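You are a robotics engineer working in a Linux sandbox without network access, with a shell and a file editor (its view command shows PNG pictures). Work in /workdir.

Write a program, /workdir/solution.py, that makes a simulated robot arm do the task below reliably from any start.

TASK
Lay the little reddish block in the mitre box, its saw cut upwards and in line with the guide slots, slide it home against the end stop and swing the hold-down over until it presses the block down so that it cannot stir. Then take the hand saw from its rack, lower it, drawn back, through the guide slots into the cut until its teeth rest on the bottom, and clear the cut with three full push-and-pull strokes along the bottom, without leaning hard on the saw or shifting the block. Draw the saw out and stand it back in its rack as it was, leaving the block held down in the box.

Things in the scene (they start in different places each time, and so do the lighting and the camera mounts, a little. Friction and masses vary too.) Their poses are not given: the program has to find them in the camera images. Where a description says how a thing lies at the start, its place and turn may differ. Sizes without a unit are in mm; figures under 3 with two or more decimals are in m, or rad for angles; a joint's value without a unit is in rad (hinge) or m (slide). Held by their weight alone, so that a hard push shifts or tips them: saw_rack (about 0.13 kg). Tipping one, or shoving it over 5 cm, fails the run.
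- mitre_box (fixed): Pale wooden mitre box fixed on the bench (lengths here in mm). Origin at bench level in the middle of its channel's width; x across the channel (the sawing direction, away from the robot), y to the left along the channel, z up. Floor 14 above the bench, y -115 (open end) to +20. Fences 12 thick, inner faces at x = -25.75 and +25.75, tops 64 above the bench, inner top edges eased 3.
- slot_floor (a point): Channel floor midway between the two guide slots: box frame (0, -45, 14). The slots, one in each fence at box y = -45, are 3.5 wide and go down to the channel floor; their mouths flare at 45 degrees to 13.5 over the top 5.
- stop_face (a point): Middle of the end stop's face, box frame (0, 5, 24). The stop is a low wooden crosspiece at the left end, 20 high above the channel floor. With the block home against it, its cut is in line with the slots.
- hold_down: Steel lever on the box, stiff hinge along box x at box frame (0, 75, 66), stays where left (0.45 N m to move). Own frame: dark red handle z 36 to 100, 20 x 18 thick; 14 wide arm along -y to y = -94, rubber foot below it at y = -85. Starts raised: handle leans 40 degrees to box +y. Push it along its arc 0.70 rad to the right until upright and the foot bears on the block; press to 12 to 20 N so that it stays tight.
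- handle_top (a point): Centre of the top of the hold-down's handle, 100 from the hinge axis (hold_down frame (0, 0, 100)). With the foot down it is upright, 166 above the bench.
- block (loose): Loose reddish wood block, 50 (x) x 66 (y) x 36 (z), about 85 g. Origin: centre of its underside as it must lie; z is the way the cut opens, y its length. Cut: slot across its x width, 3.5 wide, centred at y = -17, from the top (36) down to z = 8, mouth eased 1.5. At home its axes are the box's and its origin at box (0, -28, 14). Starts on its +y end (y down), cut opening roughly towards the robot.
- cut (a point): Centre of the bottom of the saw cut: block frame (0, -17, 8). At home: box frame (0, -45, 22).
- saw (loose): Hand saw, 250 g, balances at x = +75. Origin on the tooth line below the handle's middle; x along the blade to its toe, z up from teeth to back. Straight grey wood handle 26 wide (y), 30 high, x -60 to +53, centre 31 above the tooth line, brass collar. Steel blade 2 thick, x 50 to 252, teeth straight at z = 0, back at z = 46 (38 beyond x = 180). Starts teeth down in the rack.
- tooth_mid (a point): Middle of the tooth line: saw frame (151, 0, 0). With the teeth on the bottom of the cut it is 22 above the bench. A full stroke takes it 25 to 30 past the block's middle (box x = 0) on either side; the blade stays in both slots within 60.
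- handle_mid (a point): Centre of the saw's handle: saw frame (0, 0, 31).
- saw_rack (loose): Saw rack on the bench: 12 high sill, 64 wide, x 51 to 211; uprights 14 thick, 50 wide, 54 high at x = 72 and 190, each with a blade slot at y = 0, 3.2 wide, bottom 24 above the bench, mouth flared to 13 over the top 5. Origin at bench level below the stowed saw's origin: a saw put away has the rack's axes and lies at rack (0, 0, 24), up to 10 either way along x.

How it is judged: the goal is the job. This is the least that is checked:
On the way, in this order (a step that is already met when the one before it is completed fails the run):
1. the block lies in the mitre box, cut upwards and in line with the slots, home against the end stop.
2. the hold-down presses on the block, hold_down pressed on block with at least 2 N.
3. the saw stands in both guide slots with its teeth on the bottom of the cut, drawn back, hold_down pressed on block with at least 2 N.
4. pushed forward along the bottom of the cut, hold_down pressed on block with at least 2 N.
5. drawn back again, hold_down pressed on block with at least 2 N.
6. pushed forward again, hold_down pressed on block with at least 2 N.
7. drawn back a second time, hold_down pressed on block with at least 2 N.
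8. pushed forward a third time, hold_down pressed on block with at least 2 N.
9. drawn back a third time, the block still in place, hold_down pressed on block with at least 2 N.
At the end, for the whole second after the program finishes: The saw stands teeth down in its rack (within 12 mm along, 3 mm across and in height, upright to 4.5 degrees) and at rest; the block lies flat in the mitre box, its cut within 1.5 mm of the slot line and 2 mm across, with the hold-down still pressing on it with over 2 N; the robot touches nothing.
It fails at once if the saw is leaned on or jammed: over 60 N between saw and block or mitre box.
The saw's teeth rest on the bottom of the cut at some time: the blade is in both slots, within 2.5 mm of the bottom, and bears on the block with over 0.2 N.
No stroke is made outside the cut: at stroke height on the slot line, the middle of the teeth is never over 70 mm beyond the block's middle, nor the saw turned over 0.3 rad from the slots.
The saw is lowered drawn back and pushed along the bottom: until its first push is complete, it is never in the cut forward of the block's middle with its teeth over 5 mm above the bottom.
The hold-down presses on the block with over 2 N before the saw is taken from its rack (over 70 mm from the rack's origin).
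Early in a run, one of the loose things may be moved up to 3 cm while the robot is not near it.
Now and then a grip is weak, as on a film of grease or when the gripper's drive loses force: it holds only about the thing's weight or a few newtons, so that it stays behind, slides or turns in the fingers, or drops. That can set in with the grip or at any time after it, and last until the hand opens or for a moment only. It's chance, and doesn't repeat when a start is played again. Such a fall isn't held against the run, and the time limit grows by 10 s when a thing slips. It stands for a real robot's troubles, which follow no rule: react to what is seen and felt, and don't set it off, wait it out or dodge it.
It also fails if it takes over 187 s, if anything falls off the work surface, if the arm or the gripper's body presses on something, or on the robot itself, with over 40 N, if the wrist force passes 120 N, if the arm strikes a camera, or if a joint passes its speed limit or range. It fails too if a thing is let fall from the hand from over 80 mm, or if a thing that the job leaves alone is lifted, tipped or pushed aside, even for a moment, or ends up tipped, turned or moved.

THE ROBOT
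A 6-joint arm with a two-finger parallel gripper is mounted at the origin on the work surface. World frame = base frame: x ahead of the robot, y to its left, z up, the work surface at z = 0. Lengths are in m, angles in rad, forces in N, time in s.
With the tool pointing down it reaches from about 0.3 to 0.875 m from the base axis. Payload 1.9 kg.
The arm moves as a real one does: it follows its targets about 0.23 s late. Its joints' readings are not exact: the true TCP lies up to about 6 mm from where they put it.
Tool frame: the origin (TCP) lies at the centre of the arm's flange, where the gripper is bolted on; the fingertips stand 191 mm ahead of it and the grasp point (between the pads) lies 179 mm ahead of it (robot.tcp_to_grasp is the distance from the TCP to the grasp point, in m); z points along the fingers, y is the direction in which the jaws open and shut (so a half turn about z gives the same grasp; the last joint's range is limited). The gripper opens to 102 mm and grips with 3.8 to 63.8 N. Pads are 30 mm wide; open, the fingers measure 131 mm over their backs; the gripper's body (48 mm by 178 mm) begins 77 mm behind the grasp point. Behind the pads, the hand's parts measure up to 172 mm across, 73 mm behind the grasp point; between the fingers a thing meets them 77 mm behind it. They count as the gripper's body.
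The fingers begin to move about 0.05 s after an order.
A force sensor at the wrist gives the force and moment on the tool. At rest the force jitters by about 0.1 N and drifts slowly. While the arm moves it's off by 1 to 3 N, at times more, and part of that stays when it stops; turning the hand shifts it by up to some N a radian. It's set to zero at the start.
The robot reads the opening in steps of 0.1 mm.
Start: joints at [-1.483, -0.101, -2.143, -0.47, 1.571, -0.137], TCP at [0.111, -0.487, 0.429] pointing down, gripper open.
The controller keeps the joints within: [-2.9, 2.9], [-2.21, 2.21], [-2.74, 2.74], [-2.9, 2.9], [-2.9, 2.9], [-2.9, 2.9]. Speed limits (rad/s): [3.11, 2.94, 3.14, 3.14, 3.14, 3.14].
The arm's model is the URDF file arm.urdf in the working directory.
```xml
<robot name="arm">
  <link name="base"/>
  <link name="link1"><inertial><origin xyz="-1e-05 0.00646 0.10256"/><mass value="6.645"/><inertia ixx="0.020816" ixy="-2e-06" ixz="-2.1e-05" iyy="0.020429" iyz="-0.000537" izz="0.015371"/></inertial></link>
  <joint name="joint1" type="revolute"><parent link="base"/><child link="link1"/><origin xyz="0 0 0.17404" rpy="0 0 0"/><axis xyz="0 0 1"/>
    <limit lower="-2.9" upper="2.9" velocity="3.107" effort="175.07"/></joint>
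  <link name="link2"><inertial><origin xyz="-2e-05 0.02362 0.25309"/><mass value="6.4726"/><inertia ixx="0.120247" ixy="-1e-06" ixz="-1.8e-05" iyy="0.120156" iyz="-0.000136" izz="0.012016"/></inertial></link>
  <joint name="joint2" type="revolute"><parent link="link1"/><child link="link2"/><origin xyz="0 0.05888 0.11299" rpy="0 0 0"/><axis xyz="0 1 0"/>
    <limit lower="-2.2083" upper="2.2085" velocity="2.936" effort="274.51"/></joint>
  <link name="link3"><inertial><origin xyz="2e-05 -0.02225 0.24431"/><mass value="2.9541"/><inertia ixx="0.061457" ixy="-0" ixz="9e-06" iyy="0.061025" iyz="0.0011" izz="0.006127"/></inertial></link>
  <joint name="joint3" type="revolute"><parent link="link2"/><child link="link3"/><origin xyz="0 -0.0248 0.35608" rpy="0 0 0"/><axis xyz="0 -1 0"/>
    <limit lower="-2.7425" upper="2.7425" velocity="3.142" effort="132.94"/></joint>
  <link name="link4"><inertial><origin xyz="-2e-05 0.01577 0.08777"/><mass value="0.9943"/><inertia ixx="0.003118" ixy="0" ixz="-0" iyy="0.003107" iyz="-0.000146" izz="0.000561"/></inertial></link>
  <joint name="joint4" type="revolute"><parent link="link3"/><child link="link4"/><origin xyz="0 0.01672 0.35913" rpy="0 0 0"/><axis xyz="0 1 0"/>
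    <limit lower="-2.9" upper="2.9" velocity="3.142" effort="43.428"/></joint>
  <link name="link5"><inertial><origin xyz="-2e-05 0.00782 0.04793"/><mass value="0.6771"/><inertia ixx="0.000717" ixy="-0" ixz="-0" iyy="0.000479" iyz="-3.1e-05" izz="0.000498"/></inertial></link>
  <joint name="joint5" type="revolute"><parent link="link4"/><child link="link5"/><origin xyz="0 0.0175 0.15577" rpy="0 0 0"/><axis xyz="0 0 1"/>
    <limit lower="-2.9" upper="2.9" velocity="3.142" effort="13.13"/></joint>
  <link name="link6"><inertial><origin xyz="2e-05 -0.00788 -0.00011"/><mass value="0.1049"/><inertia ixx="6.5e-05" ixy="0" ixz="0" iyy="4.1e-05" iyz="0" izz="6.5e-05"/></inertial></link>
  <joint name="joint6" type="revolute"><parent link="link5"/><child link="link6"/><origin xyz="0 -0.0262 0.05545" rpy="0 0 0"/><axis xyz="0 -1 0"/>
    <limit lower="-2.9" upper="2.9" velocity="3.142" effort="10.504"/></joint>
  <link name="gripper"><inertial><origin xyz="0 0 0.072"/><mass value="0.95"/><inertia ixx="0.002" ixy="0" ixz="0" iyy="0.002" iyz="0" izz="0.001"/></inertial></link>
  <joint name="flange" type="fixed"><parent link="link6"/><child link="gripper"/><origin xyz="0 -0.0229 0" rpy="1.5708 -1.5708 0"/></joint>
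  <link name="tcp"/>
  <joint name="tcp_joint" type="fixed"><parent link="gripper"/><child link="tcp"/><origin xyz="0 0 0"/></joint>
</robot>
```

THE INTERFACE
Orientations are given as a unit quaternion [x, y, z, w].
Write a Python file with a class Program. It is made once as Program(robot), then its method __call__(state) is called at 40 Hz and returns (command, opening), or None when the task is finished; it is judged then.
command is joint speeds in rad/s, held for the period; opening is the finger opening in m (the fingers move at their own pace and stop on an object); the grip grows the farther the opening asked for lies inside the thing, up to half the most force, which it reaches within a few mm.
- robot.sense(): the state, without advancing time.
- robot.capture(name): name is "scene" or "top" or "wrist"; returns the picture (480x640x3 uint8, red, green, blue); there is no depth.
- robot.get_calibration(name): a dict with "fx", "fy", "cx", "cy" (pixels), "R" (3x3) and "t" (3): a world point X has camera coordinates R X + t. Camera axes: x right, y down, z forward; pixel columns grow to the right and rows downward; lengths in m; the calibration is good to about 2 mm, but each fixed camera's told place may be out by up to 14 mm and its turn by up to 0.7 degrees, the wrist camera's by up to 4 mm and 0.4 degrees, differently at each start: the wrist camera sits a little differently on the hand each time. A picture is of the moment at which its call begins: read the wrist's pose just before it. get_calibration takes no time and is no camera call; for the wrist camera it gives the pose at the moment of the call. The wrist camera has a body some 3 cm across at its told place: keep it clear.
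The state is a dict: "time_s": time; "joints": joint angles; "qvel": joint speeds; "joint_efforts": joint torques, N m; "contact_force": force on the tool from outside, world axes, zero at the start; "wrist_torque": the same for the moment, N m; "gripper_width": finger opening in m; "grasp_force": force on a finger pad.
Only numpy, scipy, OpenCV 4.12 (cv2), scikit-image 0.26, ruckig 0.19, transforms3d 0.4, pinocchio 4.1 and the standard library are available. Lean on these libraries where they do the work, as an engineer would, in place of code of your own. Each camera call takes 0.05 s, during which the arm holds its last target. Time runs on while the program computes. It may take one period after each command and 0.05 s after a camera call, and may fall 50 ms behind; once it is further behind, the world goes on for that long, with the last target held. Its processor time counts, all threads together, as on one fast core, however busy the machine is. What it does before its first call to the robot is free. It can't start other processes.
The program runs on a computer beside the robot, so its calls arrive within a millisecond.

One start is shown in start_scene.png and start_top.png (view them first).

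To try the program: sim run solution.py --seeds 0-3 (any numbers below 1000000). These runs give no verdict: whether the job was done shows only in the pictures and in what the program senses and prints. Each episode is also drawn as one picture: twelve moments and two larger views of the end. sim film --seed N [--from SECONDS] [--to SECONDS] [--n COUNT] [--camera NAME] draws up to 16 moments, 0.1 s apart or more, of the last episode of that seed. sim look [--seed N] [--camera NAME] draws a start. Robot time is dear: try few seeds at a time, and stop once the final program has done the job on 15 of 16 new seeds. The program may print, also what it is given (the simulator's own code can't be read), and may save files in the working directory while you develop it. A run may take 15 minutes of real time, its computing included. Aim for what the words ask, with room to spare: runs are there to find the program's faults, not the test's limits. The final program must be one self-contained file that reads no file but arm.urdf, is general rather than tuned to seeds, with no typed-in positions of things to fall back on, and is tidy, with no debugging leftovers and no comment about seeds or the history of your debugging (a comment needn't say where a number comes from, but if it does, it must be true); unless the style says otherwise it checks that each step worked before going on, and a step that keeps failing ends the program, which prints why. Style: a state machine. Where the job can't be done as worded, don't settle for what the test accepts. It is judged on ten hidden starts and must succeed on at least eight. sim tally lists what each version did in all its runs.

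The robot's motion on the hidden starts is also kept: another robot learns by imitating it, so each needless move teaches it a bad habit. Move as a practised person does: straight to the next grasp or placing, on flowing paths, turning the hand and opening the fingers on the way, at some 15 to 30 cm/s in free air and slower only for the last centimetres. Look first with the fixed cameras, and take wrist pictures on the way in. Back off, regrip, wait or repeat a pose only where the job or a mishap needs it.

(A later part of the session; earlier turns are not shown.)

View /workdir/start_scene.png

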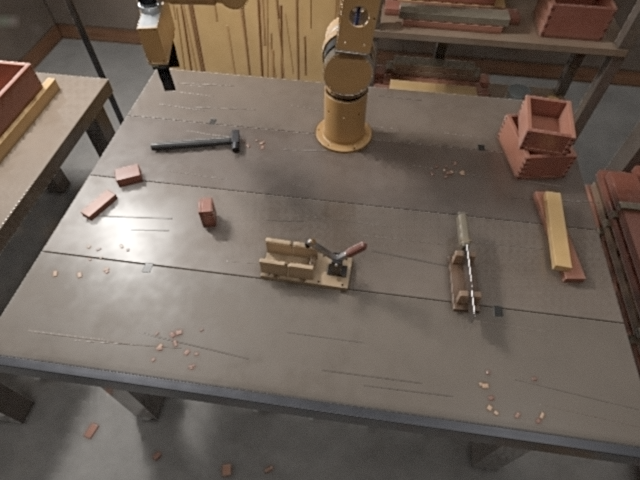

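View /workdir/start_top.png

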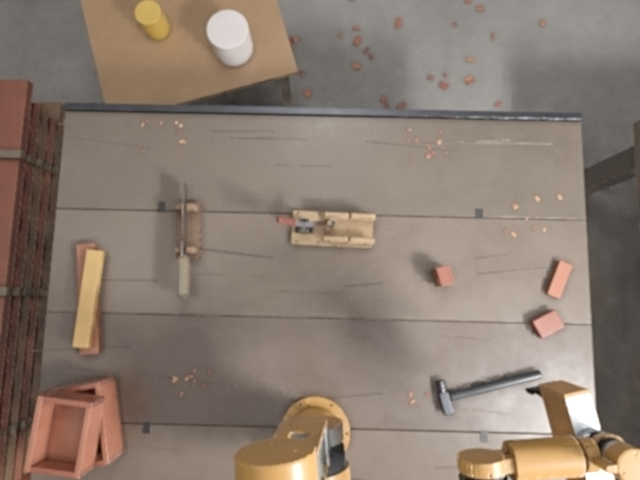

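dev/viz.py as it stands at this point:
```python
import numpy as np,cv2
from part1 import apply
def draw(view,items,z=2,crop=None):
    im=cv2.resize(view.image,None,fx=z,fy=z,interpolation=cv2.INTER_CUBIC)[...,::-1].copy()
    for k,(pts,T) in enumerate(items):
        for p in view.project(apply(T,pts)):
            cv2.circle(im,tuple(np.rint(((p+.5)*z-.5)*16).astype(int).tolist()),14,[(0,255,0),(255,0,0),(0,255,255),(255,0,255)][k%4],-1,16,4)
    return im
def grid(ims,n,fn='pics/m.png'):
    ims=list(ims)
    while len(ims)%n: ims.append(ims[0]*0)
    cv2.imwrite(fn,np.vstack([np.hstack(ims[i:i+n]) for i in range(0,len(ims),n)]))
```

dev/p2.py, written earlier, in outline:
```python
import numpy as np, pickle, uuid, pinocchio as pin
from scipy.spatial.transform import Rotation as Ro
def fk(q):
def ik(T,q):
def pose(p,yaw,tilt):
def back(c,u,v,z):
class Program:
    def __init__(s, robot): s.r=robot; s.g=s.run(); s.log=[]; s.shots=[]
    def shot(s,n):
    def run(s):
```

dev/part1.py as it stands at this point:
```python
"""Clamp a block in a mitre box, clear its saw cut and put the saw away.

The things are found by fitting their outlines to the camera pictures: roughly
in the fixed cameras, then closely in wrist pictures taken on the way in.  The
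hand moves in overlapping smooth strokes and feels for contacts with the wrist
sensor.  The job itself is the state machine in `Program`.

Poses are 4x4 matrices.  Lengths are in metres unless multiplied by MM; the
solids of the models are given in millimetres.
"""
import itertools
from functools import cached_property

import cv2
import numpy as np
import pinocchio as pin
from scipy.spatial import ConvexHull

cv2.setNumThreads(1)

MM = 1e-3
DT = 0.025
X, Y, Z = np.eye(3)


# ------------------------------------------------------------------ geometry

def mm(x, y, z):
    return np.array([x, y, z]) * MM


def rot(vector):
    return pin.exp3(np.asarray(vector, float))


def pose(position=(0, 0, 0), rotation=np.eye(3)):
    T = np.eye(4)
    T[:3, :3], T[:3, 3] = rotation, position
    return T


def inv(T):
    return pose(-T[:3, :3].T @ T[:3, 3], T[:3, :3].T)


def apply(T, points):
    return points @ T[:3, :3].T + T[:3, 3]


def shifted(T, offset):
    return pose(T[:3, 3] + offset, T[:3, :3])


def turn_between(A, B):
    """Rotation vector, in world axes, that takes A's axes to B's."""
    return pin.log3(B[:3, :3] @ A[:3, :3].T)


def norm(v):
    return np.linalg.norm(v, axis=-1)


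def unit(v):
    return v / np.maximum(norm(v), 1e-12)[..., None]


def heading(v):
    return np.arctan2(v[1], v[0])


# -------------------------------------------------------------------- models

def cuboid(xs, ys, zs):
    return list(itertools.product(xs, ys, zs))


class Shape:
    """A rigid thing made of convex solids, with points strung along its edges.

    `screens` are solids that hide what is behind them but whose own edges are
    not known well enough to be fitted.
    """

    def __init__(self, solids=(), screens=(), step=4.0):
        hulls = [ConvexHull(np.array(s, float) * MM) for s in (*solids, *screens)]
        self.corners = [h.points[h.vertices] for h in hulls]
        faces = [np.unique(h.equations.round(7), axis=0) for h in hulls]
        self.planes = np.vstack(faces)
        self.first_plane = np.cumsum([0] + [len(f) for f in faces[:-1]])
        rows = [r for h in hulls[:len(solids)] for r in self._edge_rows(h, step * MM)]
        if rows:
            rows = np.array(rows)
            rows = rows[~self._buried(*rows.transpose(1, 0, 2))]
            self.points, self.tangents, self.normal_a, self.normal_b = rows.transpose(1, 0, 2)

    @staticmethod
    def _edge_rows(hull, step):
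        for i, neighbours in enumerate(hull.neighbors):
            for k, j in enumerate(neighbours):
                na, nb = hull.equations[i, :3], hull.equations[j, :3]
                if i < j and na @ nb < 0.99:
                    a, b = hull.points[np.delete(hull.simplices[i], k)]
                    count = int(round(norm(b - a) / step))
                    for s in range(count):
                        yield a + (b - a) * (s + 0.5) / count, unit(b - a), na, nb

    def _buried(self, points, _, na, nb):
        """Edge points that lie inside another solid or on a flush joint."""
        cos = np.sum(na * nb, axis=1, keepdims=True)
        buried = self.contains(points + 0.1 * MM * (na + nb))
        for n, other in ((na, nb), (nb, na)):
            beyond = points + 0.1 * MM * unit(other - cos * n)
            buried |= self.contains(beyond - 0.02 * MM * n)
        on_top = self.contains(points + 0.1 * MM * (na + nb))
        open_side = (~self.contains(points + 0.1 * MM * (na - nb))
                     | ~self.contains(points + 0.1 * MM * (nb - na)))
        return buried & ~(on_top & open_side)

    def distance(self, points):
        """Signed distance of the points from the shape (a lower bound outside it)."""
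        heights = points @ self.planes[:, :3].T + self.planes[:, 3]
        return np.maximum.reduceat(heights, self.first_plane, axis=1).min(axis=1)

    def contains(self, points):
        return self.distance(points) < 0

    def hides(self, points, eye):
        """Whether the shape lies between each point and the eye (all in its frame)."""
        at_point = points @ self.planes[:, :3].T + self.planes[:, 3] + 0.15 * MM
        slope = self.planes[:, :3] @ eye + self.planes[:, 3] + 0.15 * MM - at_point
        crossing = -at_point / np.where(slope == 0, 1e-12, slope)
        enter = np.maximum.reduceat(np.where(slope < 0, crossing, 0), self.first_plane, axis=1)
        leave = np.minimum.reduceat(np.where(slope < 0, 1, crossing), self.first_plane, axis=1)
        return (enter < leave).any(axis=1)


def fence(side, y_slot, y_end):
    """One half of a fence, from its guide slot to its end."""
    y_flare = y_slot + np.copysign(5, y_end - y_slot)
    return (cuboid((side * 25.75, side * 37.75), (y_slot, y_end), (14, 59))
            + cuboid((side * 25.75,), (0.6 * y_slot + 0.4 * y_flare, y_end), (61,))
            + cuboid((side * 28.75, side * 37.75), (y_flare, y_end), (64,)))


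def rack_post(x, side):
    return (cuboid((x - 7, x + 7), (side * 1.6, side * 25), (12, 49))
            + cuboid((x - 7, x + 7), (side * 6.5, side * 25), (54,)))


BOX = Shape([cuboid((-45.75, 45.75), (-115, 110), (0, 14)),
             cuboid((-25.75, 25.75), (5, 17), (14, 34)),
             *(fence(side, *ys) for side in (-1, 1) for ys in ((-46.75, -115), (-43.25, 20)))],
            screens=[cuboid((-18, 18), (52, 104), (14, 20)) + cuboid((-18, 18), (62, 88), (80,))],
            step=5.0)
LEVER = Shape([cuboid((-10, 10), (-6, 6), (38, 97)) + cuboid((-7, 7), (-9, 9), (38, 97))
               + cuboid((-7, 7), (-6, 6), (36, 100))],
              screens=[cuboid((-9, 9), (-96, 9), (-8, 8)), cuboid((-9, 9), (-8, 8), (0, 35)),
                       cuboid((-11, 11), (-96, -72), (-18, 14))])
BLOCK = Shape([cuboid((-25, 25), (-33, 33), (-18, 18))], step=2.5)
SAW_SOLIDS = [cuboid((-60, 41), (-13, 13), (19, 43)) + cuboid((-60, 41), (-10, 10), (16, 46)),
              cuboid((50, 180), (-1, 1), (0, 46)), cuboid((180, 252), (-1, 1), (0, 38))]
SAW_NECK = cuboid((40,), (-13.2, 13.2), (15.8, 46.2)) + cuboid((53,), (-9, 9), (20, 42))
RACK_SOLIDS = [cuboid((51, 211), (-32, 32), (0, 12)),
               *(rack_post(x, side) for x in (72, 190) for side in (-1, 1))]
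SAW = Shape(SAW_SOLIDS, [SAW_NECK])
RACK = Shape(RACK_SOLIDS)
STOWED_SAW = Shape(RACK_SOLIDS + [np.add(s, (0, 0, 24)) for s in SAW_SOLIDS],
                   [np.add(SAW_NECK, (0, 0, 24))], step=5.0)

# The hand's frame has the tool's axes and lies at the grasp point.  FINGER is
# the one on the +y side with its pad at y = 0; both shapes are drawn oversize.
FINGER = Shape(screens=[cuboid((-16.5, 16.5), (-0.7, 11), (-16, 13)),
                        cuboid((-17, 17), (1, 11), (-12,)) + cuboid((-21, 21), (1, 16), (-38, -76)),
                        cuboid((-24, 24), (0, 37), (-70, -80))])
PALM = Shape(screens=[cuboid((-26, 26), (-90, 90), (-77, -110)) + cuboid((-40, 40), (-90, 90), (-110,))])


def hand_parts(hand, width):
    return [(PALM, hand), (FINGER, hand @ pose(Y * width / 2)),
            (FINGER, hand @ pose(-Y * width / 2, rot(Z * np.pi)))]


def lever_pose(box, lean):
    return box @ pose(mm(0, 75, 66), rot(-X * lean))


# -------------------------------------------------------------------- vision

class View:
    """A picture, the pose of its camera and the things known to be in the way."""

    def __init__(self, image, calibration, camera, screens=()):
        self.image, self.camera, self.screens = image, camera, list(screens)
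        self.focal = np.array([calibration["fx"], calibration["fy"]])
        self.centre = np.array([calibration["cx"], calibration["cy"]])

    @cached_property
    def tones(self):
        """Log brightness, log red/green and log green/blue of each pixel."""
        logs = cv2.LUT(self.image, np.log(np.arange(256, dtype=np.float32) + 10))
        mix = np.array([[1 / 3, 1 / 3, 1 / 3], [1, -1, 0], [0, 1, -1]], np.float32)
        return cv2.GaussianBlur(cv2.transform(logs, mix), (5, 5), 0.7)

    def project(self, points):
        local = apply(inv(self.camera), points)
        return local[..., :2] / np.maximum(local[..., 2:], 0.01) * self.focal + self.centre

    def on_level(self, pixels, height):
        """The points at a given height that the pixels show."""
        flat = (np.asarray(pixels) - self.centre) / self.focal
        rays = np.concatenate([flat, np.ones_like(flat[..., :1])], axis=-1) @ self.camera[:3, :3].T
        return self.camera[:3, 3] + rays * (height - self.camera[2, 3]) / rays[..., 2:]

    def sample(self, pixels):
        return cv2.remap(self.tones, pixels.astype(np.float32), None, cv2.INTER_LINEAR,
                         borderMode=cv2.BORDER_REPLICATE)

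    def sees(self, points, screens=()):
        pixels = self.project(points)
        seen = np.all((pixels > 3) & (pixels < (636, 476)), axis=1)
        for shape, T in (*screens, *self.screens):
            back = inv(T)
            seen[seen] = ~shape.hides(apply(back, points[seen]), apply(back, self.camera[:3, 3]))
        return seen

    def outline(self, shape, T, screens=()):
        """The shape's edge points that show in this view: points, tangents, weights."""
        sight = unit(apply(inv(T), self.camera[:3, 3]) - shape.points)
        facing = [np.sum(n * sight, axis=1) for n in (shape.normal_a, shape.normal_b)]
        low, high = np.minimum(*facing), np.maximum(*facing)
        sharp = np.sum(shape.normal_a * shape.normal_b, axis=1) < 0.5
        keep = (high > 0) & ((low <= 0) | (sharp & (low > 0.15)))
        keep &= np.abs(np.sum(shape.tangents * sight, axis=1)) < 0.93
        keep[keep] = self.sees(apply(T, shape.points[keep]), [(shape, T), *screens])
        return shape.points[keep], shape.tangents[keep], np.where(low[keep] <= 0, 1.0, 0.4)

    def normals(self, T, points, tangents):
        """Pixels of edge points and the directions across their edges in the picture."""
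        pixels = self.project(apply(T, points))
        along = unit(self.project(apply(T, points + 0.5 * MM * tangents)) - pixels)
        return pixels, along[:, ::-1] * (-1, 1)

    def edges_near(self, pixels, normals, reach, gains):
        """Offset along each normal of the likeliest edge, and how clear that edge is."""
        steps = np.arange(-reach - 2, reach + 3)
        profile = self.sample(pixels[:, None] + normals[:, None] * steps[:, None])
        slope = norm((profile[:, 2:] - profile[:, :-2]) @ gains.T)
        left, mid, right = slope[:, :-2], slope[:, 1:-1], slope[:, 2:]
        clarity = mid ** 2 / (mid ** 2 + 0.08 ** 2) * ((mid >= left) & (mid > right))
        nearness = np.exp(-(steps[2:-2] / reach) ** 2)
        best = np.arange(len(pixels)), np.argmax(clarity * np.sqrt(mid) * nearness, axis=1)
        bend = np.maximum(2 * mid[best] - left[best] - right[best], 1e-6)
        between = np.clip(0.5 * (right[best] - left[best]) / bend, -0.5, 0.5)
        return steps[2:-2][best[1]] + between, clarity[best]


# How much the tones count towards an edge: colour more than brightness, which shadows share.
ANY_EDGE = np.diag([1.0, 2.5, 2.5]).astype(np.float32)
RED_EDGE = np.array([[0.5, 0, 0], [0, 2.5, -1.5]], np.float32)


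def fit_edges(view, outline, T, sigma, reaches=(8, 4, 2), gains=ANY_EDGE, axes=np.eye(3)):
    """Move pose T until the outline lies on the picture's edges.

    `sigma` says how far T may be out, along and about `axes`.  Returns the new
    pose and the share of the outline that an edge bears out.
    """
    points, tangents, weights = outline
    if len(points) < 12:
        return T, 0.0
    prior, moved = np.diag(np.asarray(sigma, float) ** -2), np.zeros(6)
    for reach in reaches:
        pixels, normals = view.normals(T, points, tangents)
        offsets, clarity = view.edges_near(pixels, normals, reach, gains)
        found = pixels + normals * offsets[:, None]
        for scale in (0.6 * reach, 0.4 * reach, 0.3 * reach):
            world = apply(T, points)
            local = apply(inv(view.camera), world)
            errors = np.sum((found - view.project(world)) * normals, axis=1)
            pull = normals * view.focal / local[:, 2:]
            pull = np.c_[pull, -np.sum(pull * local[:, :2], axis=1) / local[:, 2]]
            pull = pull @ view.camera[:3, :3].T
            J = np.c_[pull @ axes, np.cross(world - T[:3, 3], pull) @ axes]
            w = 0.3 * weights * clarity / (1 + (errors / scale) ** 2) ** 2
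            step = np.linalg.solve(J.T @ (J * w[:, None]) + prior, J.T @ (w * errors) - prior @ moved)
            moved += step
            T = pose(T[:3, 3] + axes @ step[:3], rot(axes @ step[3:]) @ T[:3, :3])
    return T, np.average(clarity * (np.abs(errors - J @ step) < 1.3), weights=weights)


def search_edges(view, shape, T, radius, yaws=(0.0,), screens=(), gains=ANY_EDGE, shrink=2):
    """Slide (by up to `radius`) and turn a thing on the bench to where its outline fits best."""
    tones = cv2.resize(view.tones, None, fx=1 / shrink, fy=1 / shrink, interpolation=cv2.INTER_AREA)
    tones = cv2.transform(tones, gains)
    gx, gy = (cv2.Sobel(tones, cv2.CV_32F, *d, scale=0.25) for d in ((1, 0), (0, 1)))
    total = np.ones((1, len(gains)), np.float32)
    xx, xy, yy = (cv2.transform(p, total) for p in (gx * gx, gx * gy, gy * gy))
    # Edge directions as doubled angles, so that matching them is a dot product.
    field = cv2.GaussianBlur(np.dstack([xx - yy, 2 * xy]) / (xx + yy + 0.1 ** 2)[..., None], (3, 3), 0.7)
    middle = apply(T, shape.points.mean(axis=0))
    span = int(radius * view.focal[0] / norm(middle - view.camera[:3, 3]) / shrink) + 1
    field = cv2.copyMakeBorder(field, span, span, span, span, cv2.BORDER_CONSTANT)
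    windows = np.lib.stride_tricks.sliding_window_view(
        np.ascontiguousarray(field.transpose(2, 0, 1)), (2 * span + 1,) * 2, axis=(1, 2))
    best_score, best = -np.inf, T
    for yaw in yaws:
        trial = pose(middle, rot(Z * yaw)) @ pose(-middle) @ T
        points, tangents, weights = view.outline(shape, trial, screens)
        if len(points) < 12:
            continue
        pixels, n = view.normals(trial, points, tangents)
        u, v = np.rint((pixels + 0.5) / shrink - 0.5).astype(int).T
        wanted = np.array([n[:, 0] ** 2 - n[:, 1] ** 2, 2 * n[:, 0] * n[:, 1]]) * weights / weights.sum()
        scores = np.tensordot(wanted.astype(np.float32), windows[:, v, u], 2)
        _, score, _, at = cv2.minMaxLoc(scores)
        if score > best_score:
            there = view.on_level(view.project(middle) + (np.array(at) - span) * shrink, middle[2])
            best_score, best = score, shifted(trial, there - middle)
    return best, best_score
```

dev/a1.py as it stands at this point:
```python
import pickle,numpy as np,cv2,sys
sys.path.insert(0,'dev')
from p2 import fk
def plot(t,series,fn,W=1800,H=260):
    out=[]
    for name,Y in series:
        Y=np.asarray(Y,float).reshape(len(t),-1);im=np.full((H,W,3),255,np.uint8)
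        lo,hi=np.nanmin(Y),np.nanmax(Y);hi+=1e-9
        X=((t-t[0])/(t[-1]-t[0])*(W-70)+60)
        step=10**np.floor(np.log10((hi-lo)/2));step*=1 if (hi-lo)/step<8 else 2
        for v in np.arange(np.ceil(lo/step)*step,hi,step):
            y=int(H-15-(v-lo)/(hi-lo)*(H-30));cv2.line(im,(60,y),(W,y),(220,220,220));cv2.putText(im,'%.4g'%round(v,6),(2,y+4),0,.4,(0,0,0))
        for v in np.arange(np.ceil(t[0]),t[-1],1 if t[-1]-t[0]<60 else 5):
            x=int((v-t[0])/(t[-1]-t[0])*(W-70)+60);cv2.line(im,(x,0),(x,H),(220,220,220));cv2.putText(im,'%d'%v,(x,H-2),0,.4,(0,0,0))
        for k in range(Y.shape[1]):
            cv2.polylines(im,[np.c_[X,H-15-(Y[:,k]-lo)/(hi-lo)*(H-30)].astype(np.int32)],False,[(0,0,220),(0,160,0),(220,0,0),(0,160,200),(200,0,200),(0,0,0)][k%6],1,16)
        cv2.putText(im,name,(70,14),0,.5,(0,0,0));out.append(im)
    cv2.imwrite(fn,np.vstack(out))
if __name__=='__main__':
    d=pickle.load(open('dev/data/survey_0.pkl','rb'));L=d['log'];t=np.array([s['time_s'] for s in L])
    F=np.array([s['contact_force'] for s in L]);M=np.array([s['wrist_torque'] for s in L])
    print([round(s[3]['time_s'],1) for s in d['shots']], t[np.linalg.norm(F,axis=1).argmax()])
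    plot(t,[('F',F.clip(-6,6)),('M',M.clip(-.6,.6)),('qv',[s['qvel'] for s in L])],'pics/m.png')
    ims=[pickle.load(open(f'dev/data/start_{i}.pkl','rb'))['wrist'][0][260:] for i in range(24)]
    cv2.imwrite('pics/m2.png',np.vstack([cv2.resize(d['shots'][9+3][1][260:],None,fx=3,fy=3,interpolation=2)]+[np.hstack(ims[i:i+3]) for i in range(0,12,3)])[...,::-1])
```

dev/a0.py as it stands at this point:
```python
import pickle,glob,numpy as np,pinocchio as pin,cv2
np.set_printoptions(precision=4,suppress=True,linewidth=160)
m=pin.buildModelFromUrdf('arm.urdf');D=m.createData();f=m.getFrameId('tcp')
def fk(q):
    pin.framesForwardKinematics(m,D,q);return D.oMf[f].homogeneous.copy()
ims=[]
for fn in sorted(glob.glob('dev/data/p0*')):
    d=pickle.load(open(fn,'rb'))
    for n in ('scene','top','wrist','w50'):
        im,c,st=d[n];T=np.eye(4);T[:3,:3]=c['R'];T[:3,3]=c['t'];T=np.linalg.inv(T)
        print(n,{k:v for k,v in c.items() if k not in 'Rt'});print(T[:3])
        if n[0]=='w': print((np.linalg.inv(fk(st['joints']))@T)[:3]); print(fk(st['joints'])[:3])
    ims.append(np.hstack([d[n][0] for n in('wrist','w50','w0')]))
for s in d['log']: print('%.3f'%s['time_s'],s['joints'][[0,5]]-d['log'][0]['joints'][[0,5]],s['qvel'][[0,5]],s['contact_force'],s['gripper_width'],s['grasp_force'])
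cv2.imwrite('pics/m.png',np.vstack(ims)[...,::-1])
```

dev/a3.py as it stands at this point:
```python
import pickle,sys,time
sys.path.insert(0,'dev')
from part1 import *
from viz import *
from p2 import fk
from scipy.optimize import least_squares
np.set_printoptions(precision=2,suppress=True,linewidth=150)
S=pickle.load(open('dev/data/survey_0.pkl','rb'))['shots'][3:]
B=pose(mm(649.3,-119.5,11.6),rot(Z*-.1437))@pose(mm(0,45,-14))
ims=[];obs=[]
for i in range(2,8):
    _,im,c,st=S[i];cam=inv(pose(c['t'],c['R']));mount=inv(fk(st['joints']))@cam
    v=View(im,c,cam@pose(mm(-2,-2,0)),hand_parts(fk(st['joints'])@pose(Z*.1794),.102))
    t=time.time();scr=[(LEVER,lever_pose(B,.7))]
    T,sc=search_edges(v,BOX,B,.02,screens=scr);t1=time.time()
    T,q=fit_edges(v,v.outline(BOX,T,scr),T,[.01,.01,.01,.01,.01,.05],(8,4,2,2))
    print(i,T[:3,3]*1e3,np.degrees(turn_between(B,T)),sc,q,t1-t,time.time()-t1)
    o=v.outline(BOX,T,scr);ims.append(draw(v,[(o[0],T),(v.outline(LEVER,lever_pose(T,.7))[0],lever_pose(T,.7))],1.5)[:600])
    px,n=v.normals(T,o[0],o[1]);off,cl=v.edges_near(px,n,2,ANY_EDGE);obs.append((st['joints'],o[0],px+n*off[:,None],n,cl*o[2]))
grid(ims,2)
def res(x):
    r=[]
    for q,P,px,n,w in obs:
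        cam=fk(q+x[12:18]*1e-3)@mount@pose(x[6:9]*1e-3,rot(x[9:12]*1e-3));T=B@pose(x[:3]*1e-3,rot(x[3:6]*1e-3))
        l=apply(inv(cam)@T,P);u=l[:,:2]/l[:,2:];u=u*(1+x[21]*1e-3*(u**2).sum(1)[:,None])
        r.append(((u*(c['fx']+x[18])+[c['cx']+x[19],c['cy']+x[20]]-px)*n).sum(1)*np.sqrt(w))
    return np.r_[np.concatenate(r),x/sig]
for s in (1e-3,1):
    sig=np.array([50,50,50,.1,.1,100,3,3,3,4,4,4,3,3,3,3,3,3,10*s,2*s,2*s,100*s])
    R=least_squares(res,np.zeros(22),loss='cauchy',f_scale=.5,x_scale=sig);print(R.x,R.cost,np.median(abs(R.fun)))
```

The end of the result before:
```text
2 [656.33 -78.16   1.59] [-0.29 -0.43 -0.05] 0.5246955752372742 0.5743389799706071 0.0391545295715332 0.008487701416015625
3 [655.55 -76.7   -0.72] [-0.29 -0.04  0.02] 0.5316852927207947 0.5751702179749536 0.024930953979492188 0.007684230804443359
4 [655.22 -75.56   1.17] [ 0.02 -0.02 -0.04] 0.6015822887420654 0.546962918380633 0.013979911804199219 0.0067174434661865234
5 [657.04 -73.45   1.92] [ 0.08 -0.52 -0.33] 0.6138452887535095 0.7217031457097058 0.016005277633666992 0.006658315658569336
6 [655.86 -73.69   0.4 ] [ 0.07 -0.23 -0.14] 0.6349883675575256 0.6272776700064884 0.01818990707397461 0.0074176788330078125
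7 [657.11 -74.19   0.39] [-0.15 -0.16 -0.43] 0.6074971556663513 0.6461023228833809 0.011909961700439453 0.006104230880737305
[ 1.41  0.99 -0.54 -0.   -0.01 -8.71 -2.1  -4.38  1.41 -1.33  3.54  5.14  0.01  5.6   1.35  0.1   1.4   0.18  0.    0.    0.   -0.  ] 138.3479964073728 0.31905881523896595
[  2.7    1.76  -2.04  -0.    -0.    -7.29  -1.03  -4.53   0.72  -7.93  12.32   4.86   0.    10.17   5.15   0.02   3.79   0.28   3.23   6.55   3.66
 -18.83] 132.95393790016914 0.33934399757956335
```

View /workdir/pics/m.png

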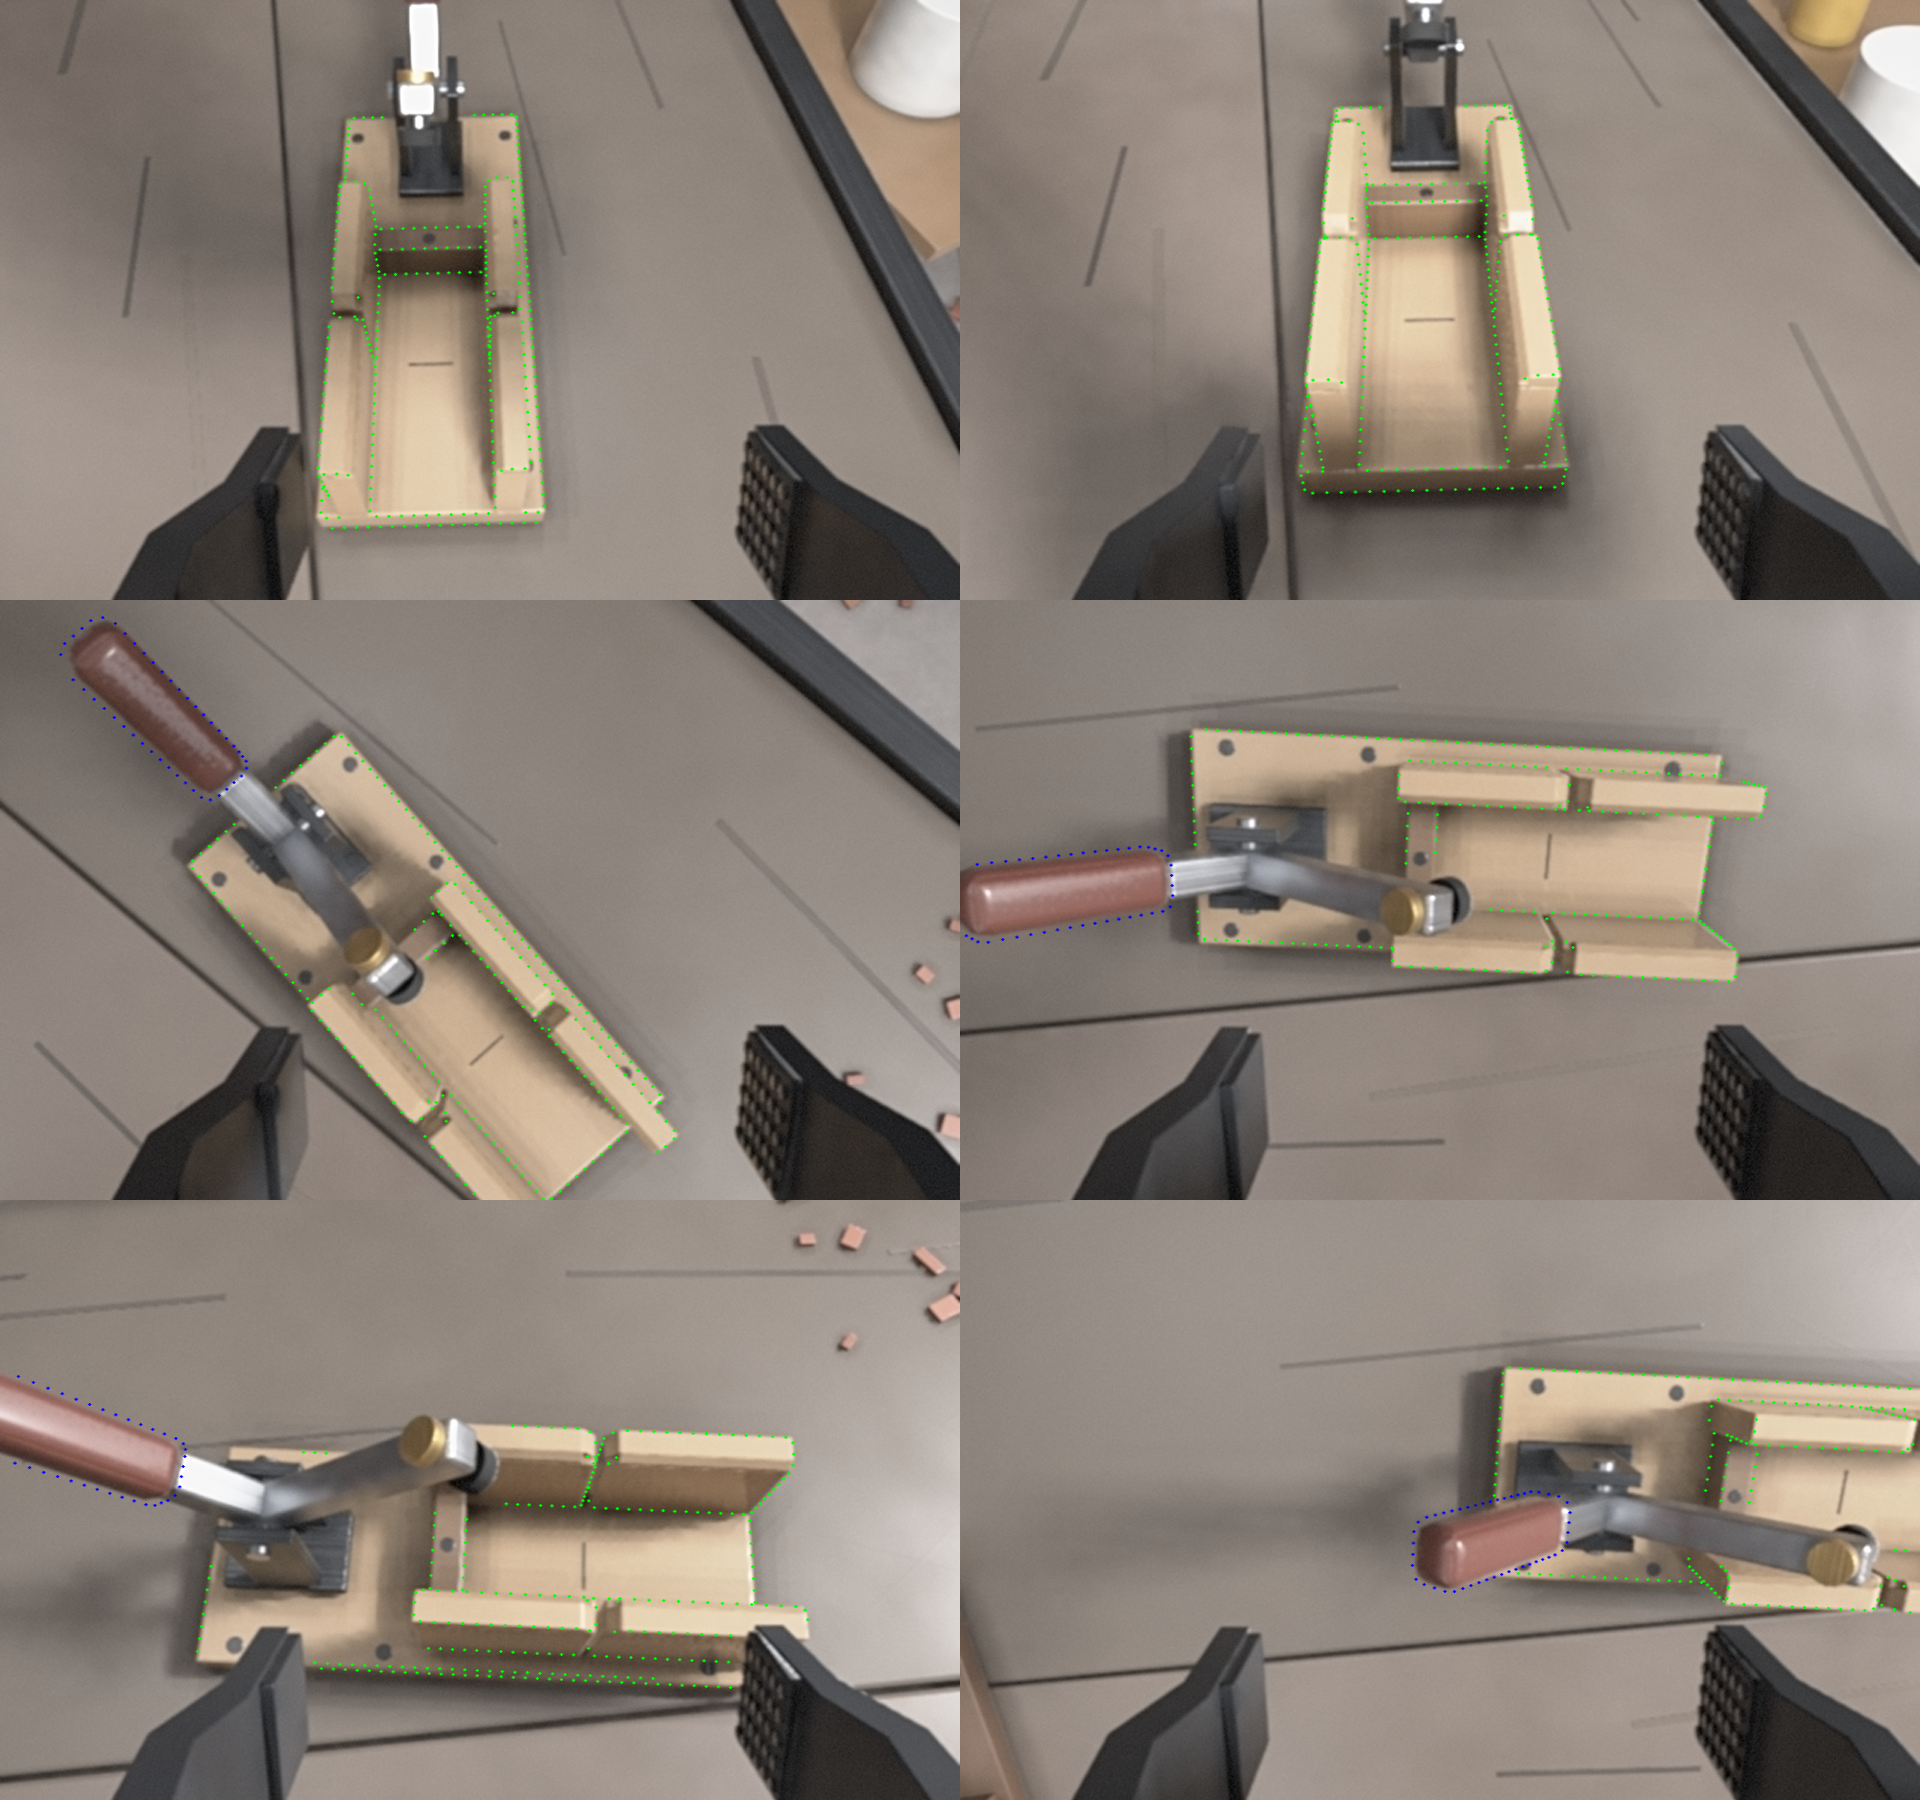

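```bash
cd /workdir; python3 - <<'E'
s=open('dev/part1.py').read()
s=s.replace('''    @cached_property
    def tones(self):
        """Log brightness, log red/green and log green/blue of each pixel."""
        logs = cv2.LUT(self.image, np.log(np.arange(256, dtype=np.float32) + 10))
        mix = np.array([[1 / 3, 1 / 3, 1 / 3], [1, -1, 0], [0, 1, -1]], np.float32)
        return cv2.GaussianBlur(cv2.transform(logs, mix), (5, 5), 0.7)
''','''    @cached_property
    def colours(self):
        """Brightness, red - green and green - blue of each pixel."""
        return cv2.GaussianBlur(cv2.transform(self.image.astype(np.float32), self.MIX), (3, 3), 0.6)

    @cached_property
    def tones(self):
        """Like `colours`, but of the logarithms, so that light and shade hardly change the hues."""
        logs = cv2.LUT(self.image, np.log(np.arange(256, dtype=np.float32) + 10))
        return cv2.GaussianBlur(cv2.transform(logs, self.MIX), (3, 3), 0.7)
''')
s=s.replace('''known to be in the way."""
''','''known to be in the way."""

    MIX = np.array([[1 / 3, 1 / 3, 1 / 3], [1, -1, 0], [0, 1, -1]], np.float32)
''')
s=s.replace("cv2.remap(self.tones,","cv2.remap(self.colours,")
s=s.replace('''@ gains.T)
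        left''','''@ gains.T)
        slope /= profile[..., 0].mean(axis=1, keepdims=True) + 10
        left''')
open('dev/part1.py','w').write(s)
E
cat > dev/a4.py <<'E'
import pickle,sys,time,glob
sys.path.insert(0,'dev')
from part1 import *
from viz import *
from p2 import fk
from scipy.optimize import least_squares
np.set_printoptions(precision=2,suppress=True,linewidth=150)
D=[(i,)+pickle.load(open(f'dev/data/start_{i}.pkl','rb'))['wrist'] for i in range(24)]
for i,fn in zip((1,0),sorted(glob.glob('dev/data/p0*'))):
    d=pickle.load(open(fn,'rb'));D+=[(i,)+d['w50'],(i,)+d['w0']]
_,im,c,st=D[0];mount=inv(fk(st['joints'])@pose(Z*.1794))@inv(pose(c['t'],c['R']))
def bp(U,V,axis,val):
    cam=mount@pose(mm(-2,-3,0));d=cam[:3,:3]@[((U+.5)/3-.5-c['cx'])/c['fx'],((V+.5)/3-.5+260-c['cy'])/c['fx'],1];p=cam[:3,3]+d*(val*MM-cam[axis,3])/d[axis];return p*1e3*[1,-1,1]-[0,51,0]
V0=np.array([bp(577,72,0,15),bp(524,73,0,15),bp(452,183,0,15),bp(298,285,0,17),bp(186,495,0,17),bp(600,87,1,-51),bp(618,298,1,-51),bp(566,431,1,-51),bp(523,483,0,-16),bp(437,581,0,-17),bp(1000,579,0,21)])
print(V0)
SEG=[(0,1,4,(1,-1)),(1,2,10,(1,-1)),(2,3,12,(1,-1)),(3,4,14,(1,-1)),(5,6,12,(-1,)),(6,7,10,(-1,)),(8,9,8,(1,-1))]
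def outline(V,w):
    P=[];Tn=[]
    for a,b,n,sides in SEG:
        if w<.01 and a>4: continue
        for s in sides:
            A,B=[(V[k]*MM+Y*w/2)*[1,s,1] for k in(a,b)];P.append(A+(B-A)*np.linspace(.15,.85,n)[:,None]);Tn+=[unit(B-A)]*n
    if w>.09: P.append(V[10]*MM*[1,0,1]+np.linspace(-.03,.025,20)[:,None]*Y);Tn+=[Y]*20
    return np.vstack(P),np.array(Tn),np.ones(len(Tn))
V=V0;M=np.zeros((24,6));views=[View(im,c,mount) for _,im,c,st in D]
def Tm(m): return mount@inv(pose(m[:3]*MM,rot(m[3:]*1e-3)))@inv(mount)
for k in range(24):
    P,t,w=outline(V,.102);o=(apply(inv(mount),P),t@mount[:3,:3],w)
    T,q=fit_edges(views[k],o,mount,[.002]*3+[.003]*3,(24,12,6,3));E=inv(T)@mount;M[k]=np.r_[E[:3,3],pin.log3(E[:3,:3])]*1e3
for reach in (6,4,2,2):
    obs=[]
    for (i,im,c,st),v in zip(D,views):
        P,t,w=outline(V,st['gripper_width']);px,n=v.normals(Tm(M[i]),P,t);off,cl=v.edges_near(px,n,reach,ANY_EDGE)
        body=v.project(apply(Tm(M[i]),V[10]*MM))[1]
        ok=(px[:,0]<634)&((px[:,1]<body-4)|(abs(t[:,1])==1))
        obs.append((i,st['gripper_width'],px+n*off[:,None],n,cl*ok))
    def res(x):
        V=x[:33].reshape(-1,3);M=x[33:].reshape(-1,6);cache={}
        r=[]
        for i,w,px,n,cl in obs:
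            if w not in cache: cache[w]=outline(V,w)[0]
            r.append(((views[0].project(apply(Tm(M[i]),cache[w]))-px)*n).sum(1)*cl)
        r=np.concatenate(r)/.3
        return np.r_[np.sign(r)*np.sqrt(np.log1p(r*r)),(M/[2,2,2,3,3,3]).ravel(),(V-V0).ravel()/10]
    R=least_squares(res,np.r_[V.ravel(),M.ravel()],max_nfev=25);V=R.x[:33].reshape(-1,3);M=R.x[33:].reshape(-1,6);print(R.cost,np.median(abs(R.fun)))
print(V);print(M,M.mean(0),M.std(0))
grid([draw(v,[(outline(V,d[3]['gripper_width'])[0],Tm(M[d[0]]))],1.5)[380:] for d,v in list(zip(D,views))[18:]],2)
E
python3 dev/a4.py
python3 - <<'E'
s=open('/workdir/dev/a3.py').read()
s=s.replace("        l=apply(inv(cam)@T,P)","        P=P.copy();pl=P[:,2]<.0141;P[:,0]+=(abs(P[:,0])>.0457)*np.sign(P[:,0])*x[22]*1e-3;P[:,1]+=(P[:,1]>.1099)*x[23]*1e-3+(abs(P[:,1]-.017)<1e-6)*x[24]*1e-3\n        l=apply(inv(cam)@T,P)").replace("100*s]","100*s,3,3,3]").replace("zeros(22)","zeros(25)").replace("grid(ims,2)","").replace("n,2,ANY","n,3,ANY")
open('/workdir/dev/a3.py','w').write(s)
E
python3 dev/a3.py
```

View /workdir/pics/m.png

```text
[[ 15.     3.03   8.71]
 [ 15.     9.02   8.41]
 [ 15.     8.71 -19.69]
 [ 17.    14.31 -42.65]
 [ 17.    10.86 -69.96]
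 [ 14.05   0.     6.56]
 [-13.87   0.     8.38]
 [-13.92   0.   -18.09]
 [-16.     3.12 -23.8 ]
 [-17.     7.75 -36.82]
 [ 21.   -42.66 -82.96]]
802.8418960807873 0.2737693657488667
937.9592432502675 0.2734991649760042
391.3158226506561 0.17937198057746997
476.25654491571754 0.24659588500421684
[[ 12.76   3.88  10.3 ]
 [ 12.96   9.5    9.91]
 [ 13.13   9.49 -18.91]
 [ 13.    16.51 -38.43]
 [ 12.83  12.28 -77.55]
 [ 10.67   0.02   8.64]
 [-15.52  -0.21   7.65]
 [-16.23   0.09 -12.32]
 [-15.62  -1.3  -12.68]
 [-17.11   7.36 -39.33]
 [ 22.32 -42.66 -87.34]]
[[-2.53 -1.27 -0.58  1.93  5.12  2.89]
 [ 2.15 -0.62 -0.94  1.79  0.49  2.75]
 [-1.17 -1.75 -2.49  0.76 -0.84 -3.75]
 [-1.47  0.84  0.48  1.64  5.12  0.76]
 [-0.81 -0.5   0.38 -9.08  2.04  4.13]
 [-0.6   2.47  4.25 -3.5  -0.83 -4.28]
 [-2.37  0.26  1.55  2.39  3.77  2.32]
 [ 0.94  1.01 -0.39  3.87 -2.19  3.27]
 [ 0.86 -0.08 -0.6   1.65 -1.6  -4.13]
 [-1.98 -0.06 -0.04 -4.7  -1.62 -0.52]
 [ 1.39 -0.76 -3.67  0.68  3.94  2.39]
 [-0.89 -1.85 -3.41 -0.09 -6.02 -2.  ]
 [-0.61  1.43  1.7   0.1   2.04 -1.48]
 [-2.58 -0.17  0.82 -3.52 -1.58 -3.2 ]
 [-1.86 -1.18 -0.85 -1.36  2.05 -0.45]
 [ 2.72  1.44  1.3   4.95  2.09 -0.32]
 [ 0.47 -1.57  0.39  1.28 -2.84 -1.73]
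 [-0.03  2.41  2.05 -0.15 -0.74 -5.01]
 [-1.23 -2.05  0.87  0.17 -0.39 -3.51]
 [ 1.05 -0.69 -1.25 -3.92  1.57 -4.91]
 [-1.04  1.22  0.31  4.43  2.01  1.33]
 [-0.44  1.73  0.32 -0.57 -2.2  -0.56]
 [-1.18 -0.59 -2.6  -2.79  0.66  2.84]
 [-1.05 -0.3   1.71  4.2  -0.45 -3.07]] [-0.51 -0.03 -0.03  0.01  0.4  -0.68] [1.41 1.3  1.78 3.24 2.63 2.85]
2 [656.41 -77.79   0.77] [-0.33 -0.43 -0.09] 0.5260429978370667 0.6177563689735301 0.02158355712890625 0.013333559036254883
3 [655.74 -76.4   -1.09] [-0.3  -0.11 -0.02] 0.5326322913169861 0.5886641644746564 0.014685392379760742 0.011044740676879883
4 [655.44 -75.6    0.82] [-0.04 -0.11 -0.13] 0.6020262241363525 0.5602868034547528 0.013439178466796875 0.008856534957885742
5 [656.94 -73.5    1.51] [ 0.06 -0.47 -0.31] 0.6144951581954956 0.7189333049602132 0.00970602035522461 0.007987737655639648
6 [656.09 -73.74   0.06] [ 0.05 -0.33 -0.14] 0.6356449723243713 0.6317884927007922 0.012005805969238281 0.008632659912109375
7 [657.25 -73.48   1.37] [-0.01 -0.07 -0.36] 0.6081153750419617 0.5935613459594025 0.008556365966796875 0.006493330001831055
[ 1.    0.31  2.    0.   -0.   -7.25 -2.02 -3.52  0.37  1.01  3.67  4.93  0.01  0.43 -0.92  0.78 -0.04  0.19 -0.    0.   -0.   -0.    0.93 -0.24
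 -0.22] 109.37571966962946 0.25428493861505613
[ 1.96  0.84  1.73  0.   -0.   -6.04 -1.29 -4.    1.41  0.24 15.48  4.42  0.    1.87  0.71  0.23  1.63  0.32 -1.04  7.54 -0.08  7.96  0.85 -0.52
 -0.13] 105.14190567665051 0.24390110565354323
```

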